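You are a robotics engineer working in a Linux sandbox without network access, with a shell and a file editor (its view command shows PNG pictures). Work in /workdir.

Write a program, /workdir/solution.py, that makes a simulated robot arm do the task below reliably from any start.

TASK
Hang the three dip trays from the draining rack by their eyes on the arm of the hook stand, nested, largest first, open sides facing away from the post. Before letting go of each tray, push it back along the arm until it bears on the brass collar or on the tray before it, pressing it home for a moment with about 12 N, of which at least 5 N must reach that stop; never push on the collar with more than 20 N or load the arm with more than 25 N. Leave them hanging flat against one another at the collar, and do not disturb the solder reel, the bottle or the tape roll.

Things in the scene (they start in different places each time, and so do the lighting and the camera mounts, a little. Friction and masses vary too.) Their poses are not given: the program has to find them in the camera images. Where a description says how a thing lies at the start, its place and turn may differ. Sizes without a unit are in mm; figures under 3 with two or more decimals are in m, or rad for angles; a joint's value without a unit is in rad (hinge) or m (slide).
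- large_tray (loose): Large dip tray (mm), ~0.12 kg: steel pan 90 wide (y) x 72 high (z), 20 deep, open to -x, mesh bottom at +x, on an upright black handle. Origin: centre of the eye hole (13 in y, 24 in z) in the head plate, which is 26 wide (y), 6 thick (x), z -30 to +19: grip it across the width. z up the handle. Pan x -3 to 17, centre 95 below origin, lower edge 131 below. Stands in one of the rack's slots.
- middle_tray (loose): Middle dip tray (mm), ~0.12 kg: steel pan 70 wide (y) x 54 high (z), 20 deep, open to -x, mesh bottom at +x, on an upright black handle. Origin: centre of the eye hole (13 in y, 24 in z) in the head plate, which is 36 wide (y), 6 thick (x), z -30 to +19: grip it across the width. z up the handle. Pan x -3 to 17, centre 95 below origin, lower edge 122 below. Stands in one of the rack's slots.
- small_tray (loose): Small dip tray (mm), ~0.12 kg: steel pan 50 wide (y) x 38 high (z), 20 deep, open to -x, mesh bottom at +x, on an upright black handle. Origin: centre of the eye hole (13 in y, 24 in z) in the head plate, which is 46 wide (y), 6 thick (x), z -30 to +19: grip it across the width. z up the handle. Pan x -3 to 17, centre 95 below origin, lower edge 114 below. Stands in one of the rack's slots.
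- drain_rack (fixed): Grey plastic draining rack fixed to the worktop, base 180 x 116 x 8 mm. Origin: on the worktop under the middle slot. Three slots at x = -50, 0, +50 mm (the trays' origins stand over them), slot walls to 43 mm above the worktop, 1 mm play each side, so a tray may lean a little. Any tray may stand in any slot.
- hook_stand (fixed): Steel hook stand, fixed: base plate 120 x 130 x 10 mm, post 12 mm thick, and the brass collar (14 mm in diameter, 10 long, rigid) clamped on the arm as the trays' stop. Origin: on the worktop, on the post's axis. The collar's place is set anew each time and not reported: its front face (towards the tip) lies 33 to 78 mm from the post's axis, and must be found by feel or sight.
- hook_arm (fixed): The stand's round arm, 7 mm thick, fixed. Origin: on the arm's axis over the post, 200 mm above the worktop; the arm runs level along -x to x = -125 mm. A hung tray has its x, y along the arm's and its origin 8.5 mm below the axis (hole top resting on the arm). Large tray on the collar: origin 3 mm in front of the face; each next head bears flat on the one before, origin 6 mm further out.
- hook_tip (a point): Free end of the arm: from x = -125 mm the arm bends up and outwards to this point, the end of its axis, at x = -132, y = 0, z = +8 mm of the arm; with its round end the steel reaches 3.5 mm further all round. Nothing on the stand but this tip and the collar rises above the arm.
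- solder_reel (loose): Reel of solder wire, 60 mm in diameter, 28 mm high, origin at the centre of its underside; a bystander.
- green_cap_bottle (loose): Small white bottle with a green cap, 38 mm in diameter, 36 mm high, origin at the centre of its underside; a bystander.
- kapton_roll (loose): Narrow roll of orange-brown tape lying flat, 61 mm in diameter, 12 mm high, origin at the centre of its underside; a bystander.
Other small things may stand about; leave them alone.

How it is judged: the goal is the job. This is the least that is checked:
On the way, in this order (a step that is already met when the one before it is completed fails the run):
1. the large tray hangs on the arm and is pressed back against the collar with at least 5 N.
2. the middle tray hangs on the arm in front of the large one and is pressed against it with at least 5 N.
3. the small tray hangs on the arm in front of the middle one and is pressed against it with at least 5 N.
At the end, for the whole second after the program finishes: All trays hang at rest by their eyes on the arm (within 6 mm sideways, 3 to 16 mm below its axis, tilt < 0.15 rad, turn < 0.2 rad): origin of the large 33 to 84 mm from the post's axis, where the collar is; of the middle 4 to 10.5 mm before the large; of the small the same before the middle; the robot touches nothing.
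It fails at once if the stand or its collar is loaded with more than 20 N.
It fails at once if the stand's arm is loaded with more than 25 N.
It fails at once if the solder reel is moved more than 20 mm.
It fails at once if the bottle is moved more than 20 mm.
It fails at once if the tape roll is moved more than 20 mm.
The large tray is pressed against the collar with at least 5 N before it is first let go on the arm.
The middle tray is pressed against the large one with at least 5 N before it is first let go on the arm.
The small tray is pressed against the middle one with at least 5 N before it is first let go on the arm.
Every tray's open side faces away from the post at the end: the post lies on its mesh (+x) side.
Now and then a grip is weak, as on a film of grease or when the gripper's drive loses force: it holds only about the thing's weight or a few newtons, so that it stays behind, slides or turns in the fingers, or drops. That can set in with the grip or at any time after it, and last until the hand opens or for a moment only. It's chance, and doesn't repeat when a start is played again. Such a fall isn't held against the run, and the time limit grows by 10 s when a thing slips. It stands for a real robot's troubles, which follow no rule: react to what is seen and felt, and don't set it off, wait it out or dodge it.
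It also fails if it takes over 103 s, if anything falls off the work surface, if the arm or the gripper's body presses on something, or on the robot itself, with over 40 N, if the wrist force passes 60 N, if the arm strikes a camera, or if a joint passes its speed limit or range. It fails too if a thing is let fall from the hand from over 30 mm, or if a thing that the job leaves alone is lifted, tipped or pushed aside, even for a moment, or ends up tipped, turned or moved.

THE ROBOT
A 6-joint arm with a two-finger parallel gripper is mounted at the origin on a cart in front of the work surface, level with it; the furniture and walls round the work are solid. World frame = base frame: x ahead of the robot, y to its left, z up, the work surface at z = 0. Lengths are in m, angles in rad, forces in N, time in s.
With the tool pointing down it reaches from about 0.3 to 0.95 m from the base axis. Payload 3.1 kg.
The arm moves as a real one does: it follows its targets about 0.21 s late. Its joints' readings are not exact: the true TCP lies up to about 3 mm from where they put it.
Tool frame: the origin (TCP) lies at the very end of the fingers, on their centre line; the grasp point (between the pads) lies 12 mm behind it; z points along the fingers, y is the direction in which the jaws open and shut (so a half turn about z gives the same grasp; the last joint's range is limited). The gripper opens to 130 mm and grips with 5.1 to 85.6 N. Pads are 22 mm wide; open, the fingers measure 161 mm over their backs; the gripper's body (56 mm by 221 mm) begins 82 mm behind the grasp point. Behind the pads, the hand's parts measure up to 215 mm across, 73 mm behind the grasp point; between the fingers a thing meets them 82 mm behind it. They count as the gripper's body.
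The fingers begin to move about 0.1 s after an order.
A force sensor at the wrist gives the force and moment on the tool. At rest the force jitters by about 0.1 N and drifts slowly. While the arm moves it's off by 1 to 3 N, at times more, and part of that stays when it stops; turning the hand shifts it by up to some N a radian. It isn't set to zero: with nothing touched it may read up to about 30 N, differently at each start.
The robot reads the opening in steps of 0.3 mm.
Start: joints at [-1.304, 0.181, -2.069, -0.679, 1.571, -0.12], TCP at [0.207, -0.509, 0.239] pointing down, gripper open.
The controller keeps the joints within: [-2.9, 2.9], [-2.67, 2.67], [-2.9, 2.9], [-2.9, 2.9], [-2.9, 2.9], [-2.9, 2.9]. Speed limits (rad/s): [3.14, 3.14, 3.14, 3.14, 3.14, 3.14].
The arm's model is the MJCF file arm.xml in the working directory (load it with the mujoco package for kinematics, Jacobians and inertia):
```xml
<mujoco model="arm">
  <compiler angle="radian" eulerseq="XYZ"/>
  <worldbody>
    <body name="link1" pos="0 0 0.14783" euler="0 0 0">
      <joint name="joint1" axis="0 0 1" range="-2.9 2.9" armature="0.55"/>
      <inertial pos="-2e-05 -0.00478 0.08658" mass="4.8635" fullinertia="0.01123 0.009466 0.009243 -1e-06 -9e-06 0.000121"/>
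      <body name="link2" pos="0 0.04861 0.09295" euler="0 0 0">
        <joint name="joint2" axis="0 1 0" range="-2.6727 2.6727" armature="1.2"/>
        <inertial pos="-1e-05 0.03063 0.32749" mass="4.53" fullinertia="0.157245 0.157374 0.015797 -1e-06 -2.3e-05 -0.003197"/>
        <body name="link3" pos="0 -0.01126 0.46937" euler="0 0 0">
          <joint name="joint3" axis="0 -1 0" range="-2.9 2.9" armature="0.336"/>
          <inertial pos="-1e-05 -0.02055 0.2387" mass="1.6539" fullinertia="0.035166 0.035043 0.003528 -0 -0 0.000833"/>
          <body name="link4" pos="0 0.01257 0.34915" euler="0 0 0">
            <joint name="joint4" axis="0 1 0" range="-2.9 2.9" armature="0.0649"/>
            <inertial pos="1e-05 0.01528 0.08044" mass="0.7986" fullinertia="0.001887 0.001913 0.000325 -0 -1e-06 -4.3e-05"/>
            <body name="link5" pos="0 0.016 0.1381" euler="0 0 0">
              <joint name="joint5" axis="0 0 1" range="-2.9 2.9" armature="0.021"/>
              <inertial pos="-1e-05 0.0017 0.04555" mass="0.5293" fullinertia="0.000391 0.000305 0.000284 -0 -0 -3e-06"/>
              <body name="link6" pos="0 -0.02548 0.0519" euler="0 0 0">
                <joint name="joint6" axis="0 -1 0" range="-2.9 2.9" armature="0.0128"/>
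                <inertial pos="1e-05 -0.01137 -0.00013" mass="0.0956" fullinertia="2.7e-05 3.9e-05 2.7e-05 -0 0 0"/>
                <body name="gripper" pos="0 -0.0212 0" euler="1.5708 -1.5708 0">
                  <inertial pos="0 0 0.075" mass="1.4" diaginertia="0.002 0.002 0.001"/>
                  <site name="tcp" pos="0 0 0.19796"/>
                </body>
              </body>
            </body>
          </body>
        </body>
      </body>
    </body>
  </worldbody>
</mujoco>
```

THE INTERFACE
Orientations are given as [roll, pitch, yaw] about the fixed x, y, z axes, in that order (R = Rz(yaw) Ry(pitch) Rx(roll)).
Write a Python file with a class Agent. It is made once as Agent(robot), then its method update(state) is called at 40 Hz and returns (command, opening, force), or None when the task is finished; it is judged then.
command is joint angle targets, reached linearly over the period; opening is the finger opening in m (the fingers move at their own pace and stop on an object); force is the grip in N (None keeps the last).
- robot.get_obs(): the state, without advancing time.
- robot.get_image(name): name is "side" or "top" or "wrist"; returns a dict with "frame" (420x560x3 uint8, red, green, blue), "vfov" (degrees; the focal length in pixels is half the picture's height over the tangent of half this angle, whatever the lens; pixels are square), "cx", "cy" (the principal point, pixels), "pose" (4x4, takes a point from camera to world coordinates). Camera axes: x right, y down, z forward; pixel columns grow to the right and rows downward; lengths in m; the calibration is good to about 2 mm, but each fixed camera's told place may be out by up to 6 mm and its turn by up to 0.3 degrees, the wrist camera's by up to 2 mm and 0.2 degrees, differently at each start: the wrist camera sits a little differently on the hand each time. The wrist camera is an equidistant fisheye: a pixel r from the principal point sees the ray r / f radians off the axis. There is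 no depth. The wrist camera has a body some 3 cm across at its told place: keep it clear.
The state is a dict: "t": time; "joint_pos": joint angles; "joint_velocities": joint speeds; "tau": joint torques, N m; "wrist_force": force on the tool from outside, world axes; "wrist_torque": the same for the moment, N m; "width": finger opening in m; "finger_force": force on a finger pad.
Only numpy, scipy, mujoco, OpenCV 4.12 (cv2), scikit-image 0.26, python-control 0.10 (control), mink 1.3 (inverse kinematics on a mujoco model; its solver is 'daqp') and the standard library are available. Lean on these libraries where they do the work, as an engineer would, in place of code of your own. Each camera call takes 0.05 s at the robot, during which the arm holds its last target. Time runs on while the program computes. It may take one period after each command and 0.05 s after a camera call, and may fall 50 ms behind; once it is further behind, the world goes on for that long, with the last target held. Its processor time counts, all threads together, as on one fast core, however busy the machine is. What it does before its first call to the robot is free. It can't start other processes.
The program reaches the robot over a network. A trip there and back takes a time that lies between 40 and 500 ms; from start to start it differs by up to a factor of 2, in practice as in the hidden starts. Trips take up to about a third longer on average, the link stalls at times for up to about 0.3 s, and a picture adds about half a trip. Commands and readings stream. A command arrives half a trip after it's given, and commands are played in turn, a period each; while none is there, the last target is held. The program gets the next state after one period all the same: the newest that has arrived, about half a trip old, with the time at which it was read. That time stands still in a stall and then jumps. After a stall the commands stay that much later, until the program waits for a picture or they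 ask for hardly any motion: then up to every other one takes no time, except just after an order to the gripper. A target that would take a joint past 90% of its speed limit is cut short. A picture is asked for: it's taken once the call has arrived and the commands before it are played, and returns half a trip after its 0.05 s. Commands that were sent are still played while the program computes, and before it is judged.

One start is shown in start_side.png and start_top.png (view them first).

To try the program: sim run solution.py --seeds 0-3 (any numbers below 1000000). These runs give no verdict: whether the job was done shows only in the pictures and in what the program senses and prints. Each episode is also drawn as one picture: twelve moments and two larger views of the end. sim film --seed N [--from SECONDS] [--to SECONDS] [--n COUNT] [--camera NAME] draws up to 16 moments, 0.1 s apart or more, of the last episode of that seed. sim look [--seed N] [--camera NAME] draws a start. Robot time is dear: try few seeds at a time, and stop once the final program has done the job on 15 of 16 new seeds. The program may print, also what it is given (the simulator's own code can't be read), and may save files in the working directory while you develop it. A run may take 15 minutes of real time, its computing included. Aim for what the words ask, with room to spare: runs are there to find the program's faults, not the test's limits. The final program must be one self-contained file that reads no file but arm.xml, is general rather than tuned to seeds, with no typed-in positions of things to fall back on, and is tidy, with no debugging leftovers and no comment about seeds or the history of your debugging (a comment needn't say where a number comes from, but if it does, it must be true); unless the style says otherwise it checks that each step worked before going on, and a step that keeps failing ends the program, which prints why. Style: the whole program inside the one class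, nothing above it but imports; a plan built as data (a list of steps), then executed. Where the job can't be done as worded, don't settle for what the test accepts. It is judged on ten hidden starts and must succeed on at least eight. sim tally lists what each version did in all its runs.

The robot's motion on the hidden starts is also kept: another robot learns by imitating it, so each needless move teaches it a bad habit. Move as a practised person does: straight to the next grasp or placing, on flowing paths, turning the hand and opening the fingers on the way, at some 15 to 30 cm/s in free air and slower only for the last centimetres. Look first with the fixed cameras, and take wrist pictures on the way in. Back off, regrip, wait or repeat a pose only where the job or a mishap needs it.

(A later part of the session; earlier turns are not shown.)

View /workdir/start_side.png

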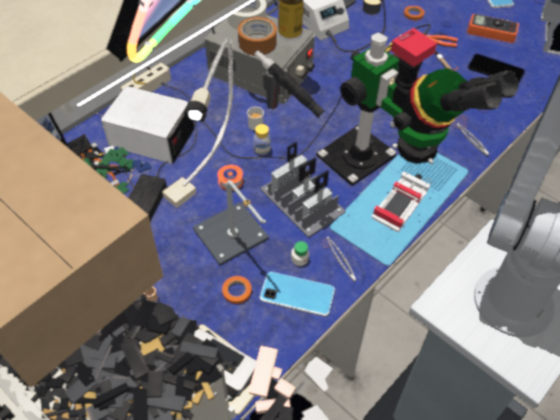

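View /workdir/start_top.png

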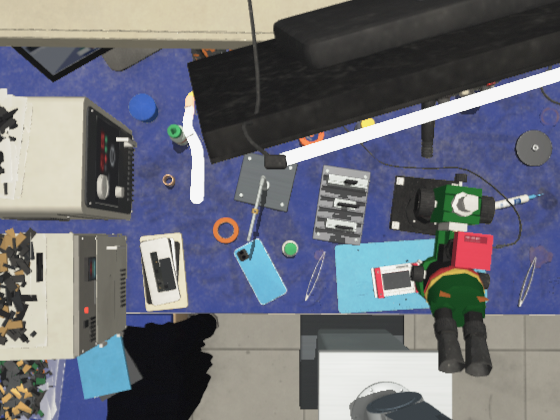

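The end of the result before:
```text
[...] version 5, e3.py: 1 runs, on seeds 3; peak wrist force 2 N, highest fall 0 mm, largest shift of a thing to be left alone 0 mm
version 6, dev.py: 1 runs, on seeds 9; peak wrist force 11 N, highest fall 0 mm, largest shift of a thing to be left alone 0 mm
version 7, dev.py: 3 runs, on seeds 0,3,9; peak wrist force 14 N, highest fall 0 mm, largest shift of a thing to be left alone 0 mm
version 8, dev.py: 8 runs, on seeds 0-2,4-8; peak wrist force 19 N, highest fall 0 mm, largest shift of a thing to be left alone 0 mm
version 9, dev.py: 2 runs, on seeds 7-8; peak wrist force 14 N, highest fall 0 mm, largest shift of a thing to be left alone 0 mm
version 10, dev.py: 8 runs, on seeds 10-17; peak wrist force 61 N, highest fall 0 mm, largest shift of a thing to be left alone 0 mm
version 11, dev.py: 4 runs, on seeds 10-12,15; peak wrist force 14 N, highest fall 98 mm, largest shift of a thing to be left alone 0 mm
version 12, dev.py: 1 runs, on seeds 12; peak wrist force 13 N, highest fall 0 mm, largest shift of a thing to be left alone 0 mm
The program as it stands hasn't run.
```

```bash
cd /workdir && cat -n solution.py | sed -n 800,900p; cat run.log | head -80; nproc
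```

```text
   800	
   801	            def residuals(values):
   802	                error = misfit(values) / 0.7
   803	                return np.r_[0.7 * np.sign(error) * np.sqrt(np.log1p(error ** 2)), values]
   804	
   805	            values = least_squares(residuals, values, max_nfev=8).x
   806	        quality = (np.abs(misfit(values)) < 1).sum() / len(rows)
   807	        return pose @ self.pose(*offset), quality
   808	
   809	    def slot_pose(self, rack, tray, slot):
   810	        return rack @ self.pose(x=slot, z=self.standing_height(tray))
   811	
   812	    def rate_orders(self, image, rack):
   813	        """For each order of the trays in the slots, how well it fits the picture and at what offset."""
   814	        offsets = self.grid((0.018, 0.018, 0, 0, 0, 0))
   815	        side = round(len(offsets) ** 0.5)
   816	        scores = {}
   817	        for tray, slot in itertools.product(self.TRAYS, self.SLOTS):
   818	            score = self.contrast(image, self.slot_pose(rack, tray, slot), self.head_outline(tray), offsets)
   819	            scores[tray, slot] = cv2.dilate(score.reshape(side, side), np.ones((5, 7))).ravel()
   820	        totals = {order: sum(scores[key] for key in zip(self.TRAYS, order)) for order in itertools.permutations(self.SLOTS)}
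   821	        return {order: (total.max(), offsets[total.argmax()]) for order, total in totals.items()}
   822	
   823	    def sort_trays(self, image):
   824	        """Find which tray stands in which slot, and where its head is."""
   825	        rating = self.rate_orders(image, self.poses["rack"])
   826	        order = max(rating, key=lambda order: rating[order][0] + self.side_rating[order][0])
   827	        rack = self.poses["rack"] = self.poses["rack"] @ self.pose(*rating[order][1])
   828	        for tray, slot in zip(self.TRAYS, order):
   829	            self.poses[tray], quality = self.fit(image, self.slot_pose(rack, tray, slot), self.head_outline(tray),
   830	                                                 sigma=(0.005, 0.005, 0, 0, 0, 0), span=(0.0045, 0.006, 0, 0, 0, 0))
   831	            if quality < 0.3:
   832	                raise self.Mishap(f"the {tray} tray is not seen in the rack")
   833	
   834	    def locate_stand(self, image):
   835	        stand, quality = self.fit(image, self.poses["stand"], self.stand_outline,
   836	                                  sigma=(0.02, 0.02, 0.004, 0.05, 0, 0), span=(0.018, 0.018, 0, 0.03, 0, 0))
   837	        collar, seen = self.fit(image, stand @ self.pose(x=-np.mean(self.COLLAR_RANGE)), self.collar_outline,
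   838	                                sigma=(0.03, 0.002, 0, 0, 0, 0), span=(np.ptp(self.COLLAR_RANGE) / 2 + 0.004, 0.003, 0, 0, 0, 0))
   839	        if min(quality, seen) < 0.4:
   840	            raise self.Mishap("the stand and its collar are not seen")
   841	        self.stop_x = (np.linalg.inv(stand) @ collar)[0, 3] - self.HEAD_THICKNESS / 2
   842	        stand[2, 3] = self.ARM_HEIGHT
   843	        self.poses["stand"] = stand
seed 12: ran (31.5 s, 0.64 s of it while the program computed)
  peaks (forces smoothed over 0.04 s; joint_speed as a share of its limit): {'wrist_N': 13.16, 'joint_speed': 0.31}
  printed:
    0.0 survey 
    KEY 17192362
         cpu 0.42 survey
    1.0 overview 
         cpu 0.13 overview
         fit q=0.94 d(mm) [ 3.1 -0.4  0. ] [-0.  0.  0.] 11ms
         fit q=1.00 d(mm) [2.9 4.8 0. ] [-0.  0.  0.] 12ms
         fit q=0.98 d(mm) [ 3.  -1.3  0. ] [-0.  0.  0.] 8ms
         fit q=0.71 d(mm) [ 6.1 -6.9 -4.2] [-0.04  0.    0.  ] 48ms
         fit q=0.88 d(mm) [15.  0.  0.] [-0.  0.  0.] 12ms
    4.6 reach large 
         cpu 0.17 reach
         fit q=0.98 d(mm) [0.8 0.9 0. ] [-0.011  0.    -0.001] 16ms
    6.2 grasp large [-0.1   0.15]
    8.1 carry large 
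    9.8 sight large 
         fit q=0.89 d(mm) [0.3 0.  1.2] [0.    0.    0.004] 16ms
    sight large: the grip is weak (slid 1 mm, turned 0.00 rad)
    9.8 set_down large 
    12.4 straighten large 
         fit q=0.95 d(mm) [-0.  -0.3  0.2] [-0.    0.    0.01] 20ms
         fit q=0.94 d(mm) [0. 0. 0.] [ 0.     0.    -0.001] 19ms
    14.6 reach large 
         fit q=1.00 d(mm) [-0.6 -0.5  0. ] [-0.002  0.    -0.001] 15ms
    15.2 grasp large [-0.1  0. ]
    16.8 carry large 
    17.9 sight large 
         fit q=0.93 d(mm) [-0.6 -0.2  0.6] [-0.     0.    -0.009] 20ms
         fit q=0.89 d(mm) [-2.9 -2.2  0. ] [0.002 0.    0.   ] 20ms
    17.9 thread large 
    20.4 press large -0.0435
    24.5 release large 
    25.0 reach middle 
         fit q=1.00 d(mm) [ 1. -0.  0.] [-0.016  0.    -0.006] 12ms
    26.6 grasp middle [0.   0.18]
    28.6 carry middle 
    carry middle: the tray has fallen
    Stopping: this cannot be put right.
seed 12 drawn, picture: /workdir/pics/film_46_12.png
1 run
4
```

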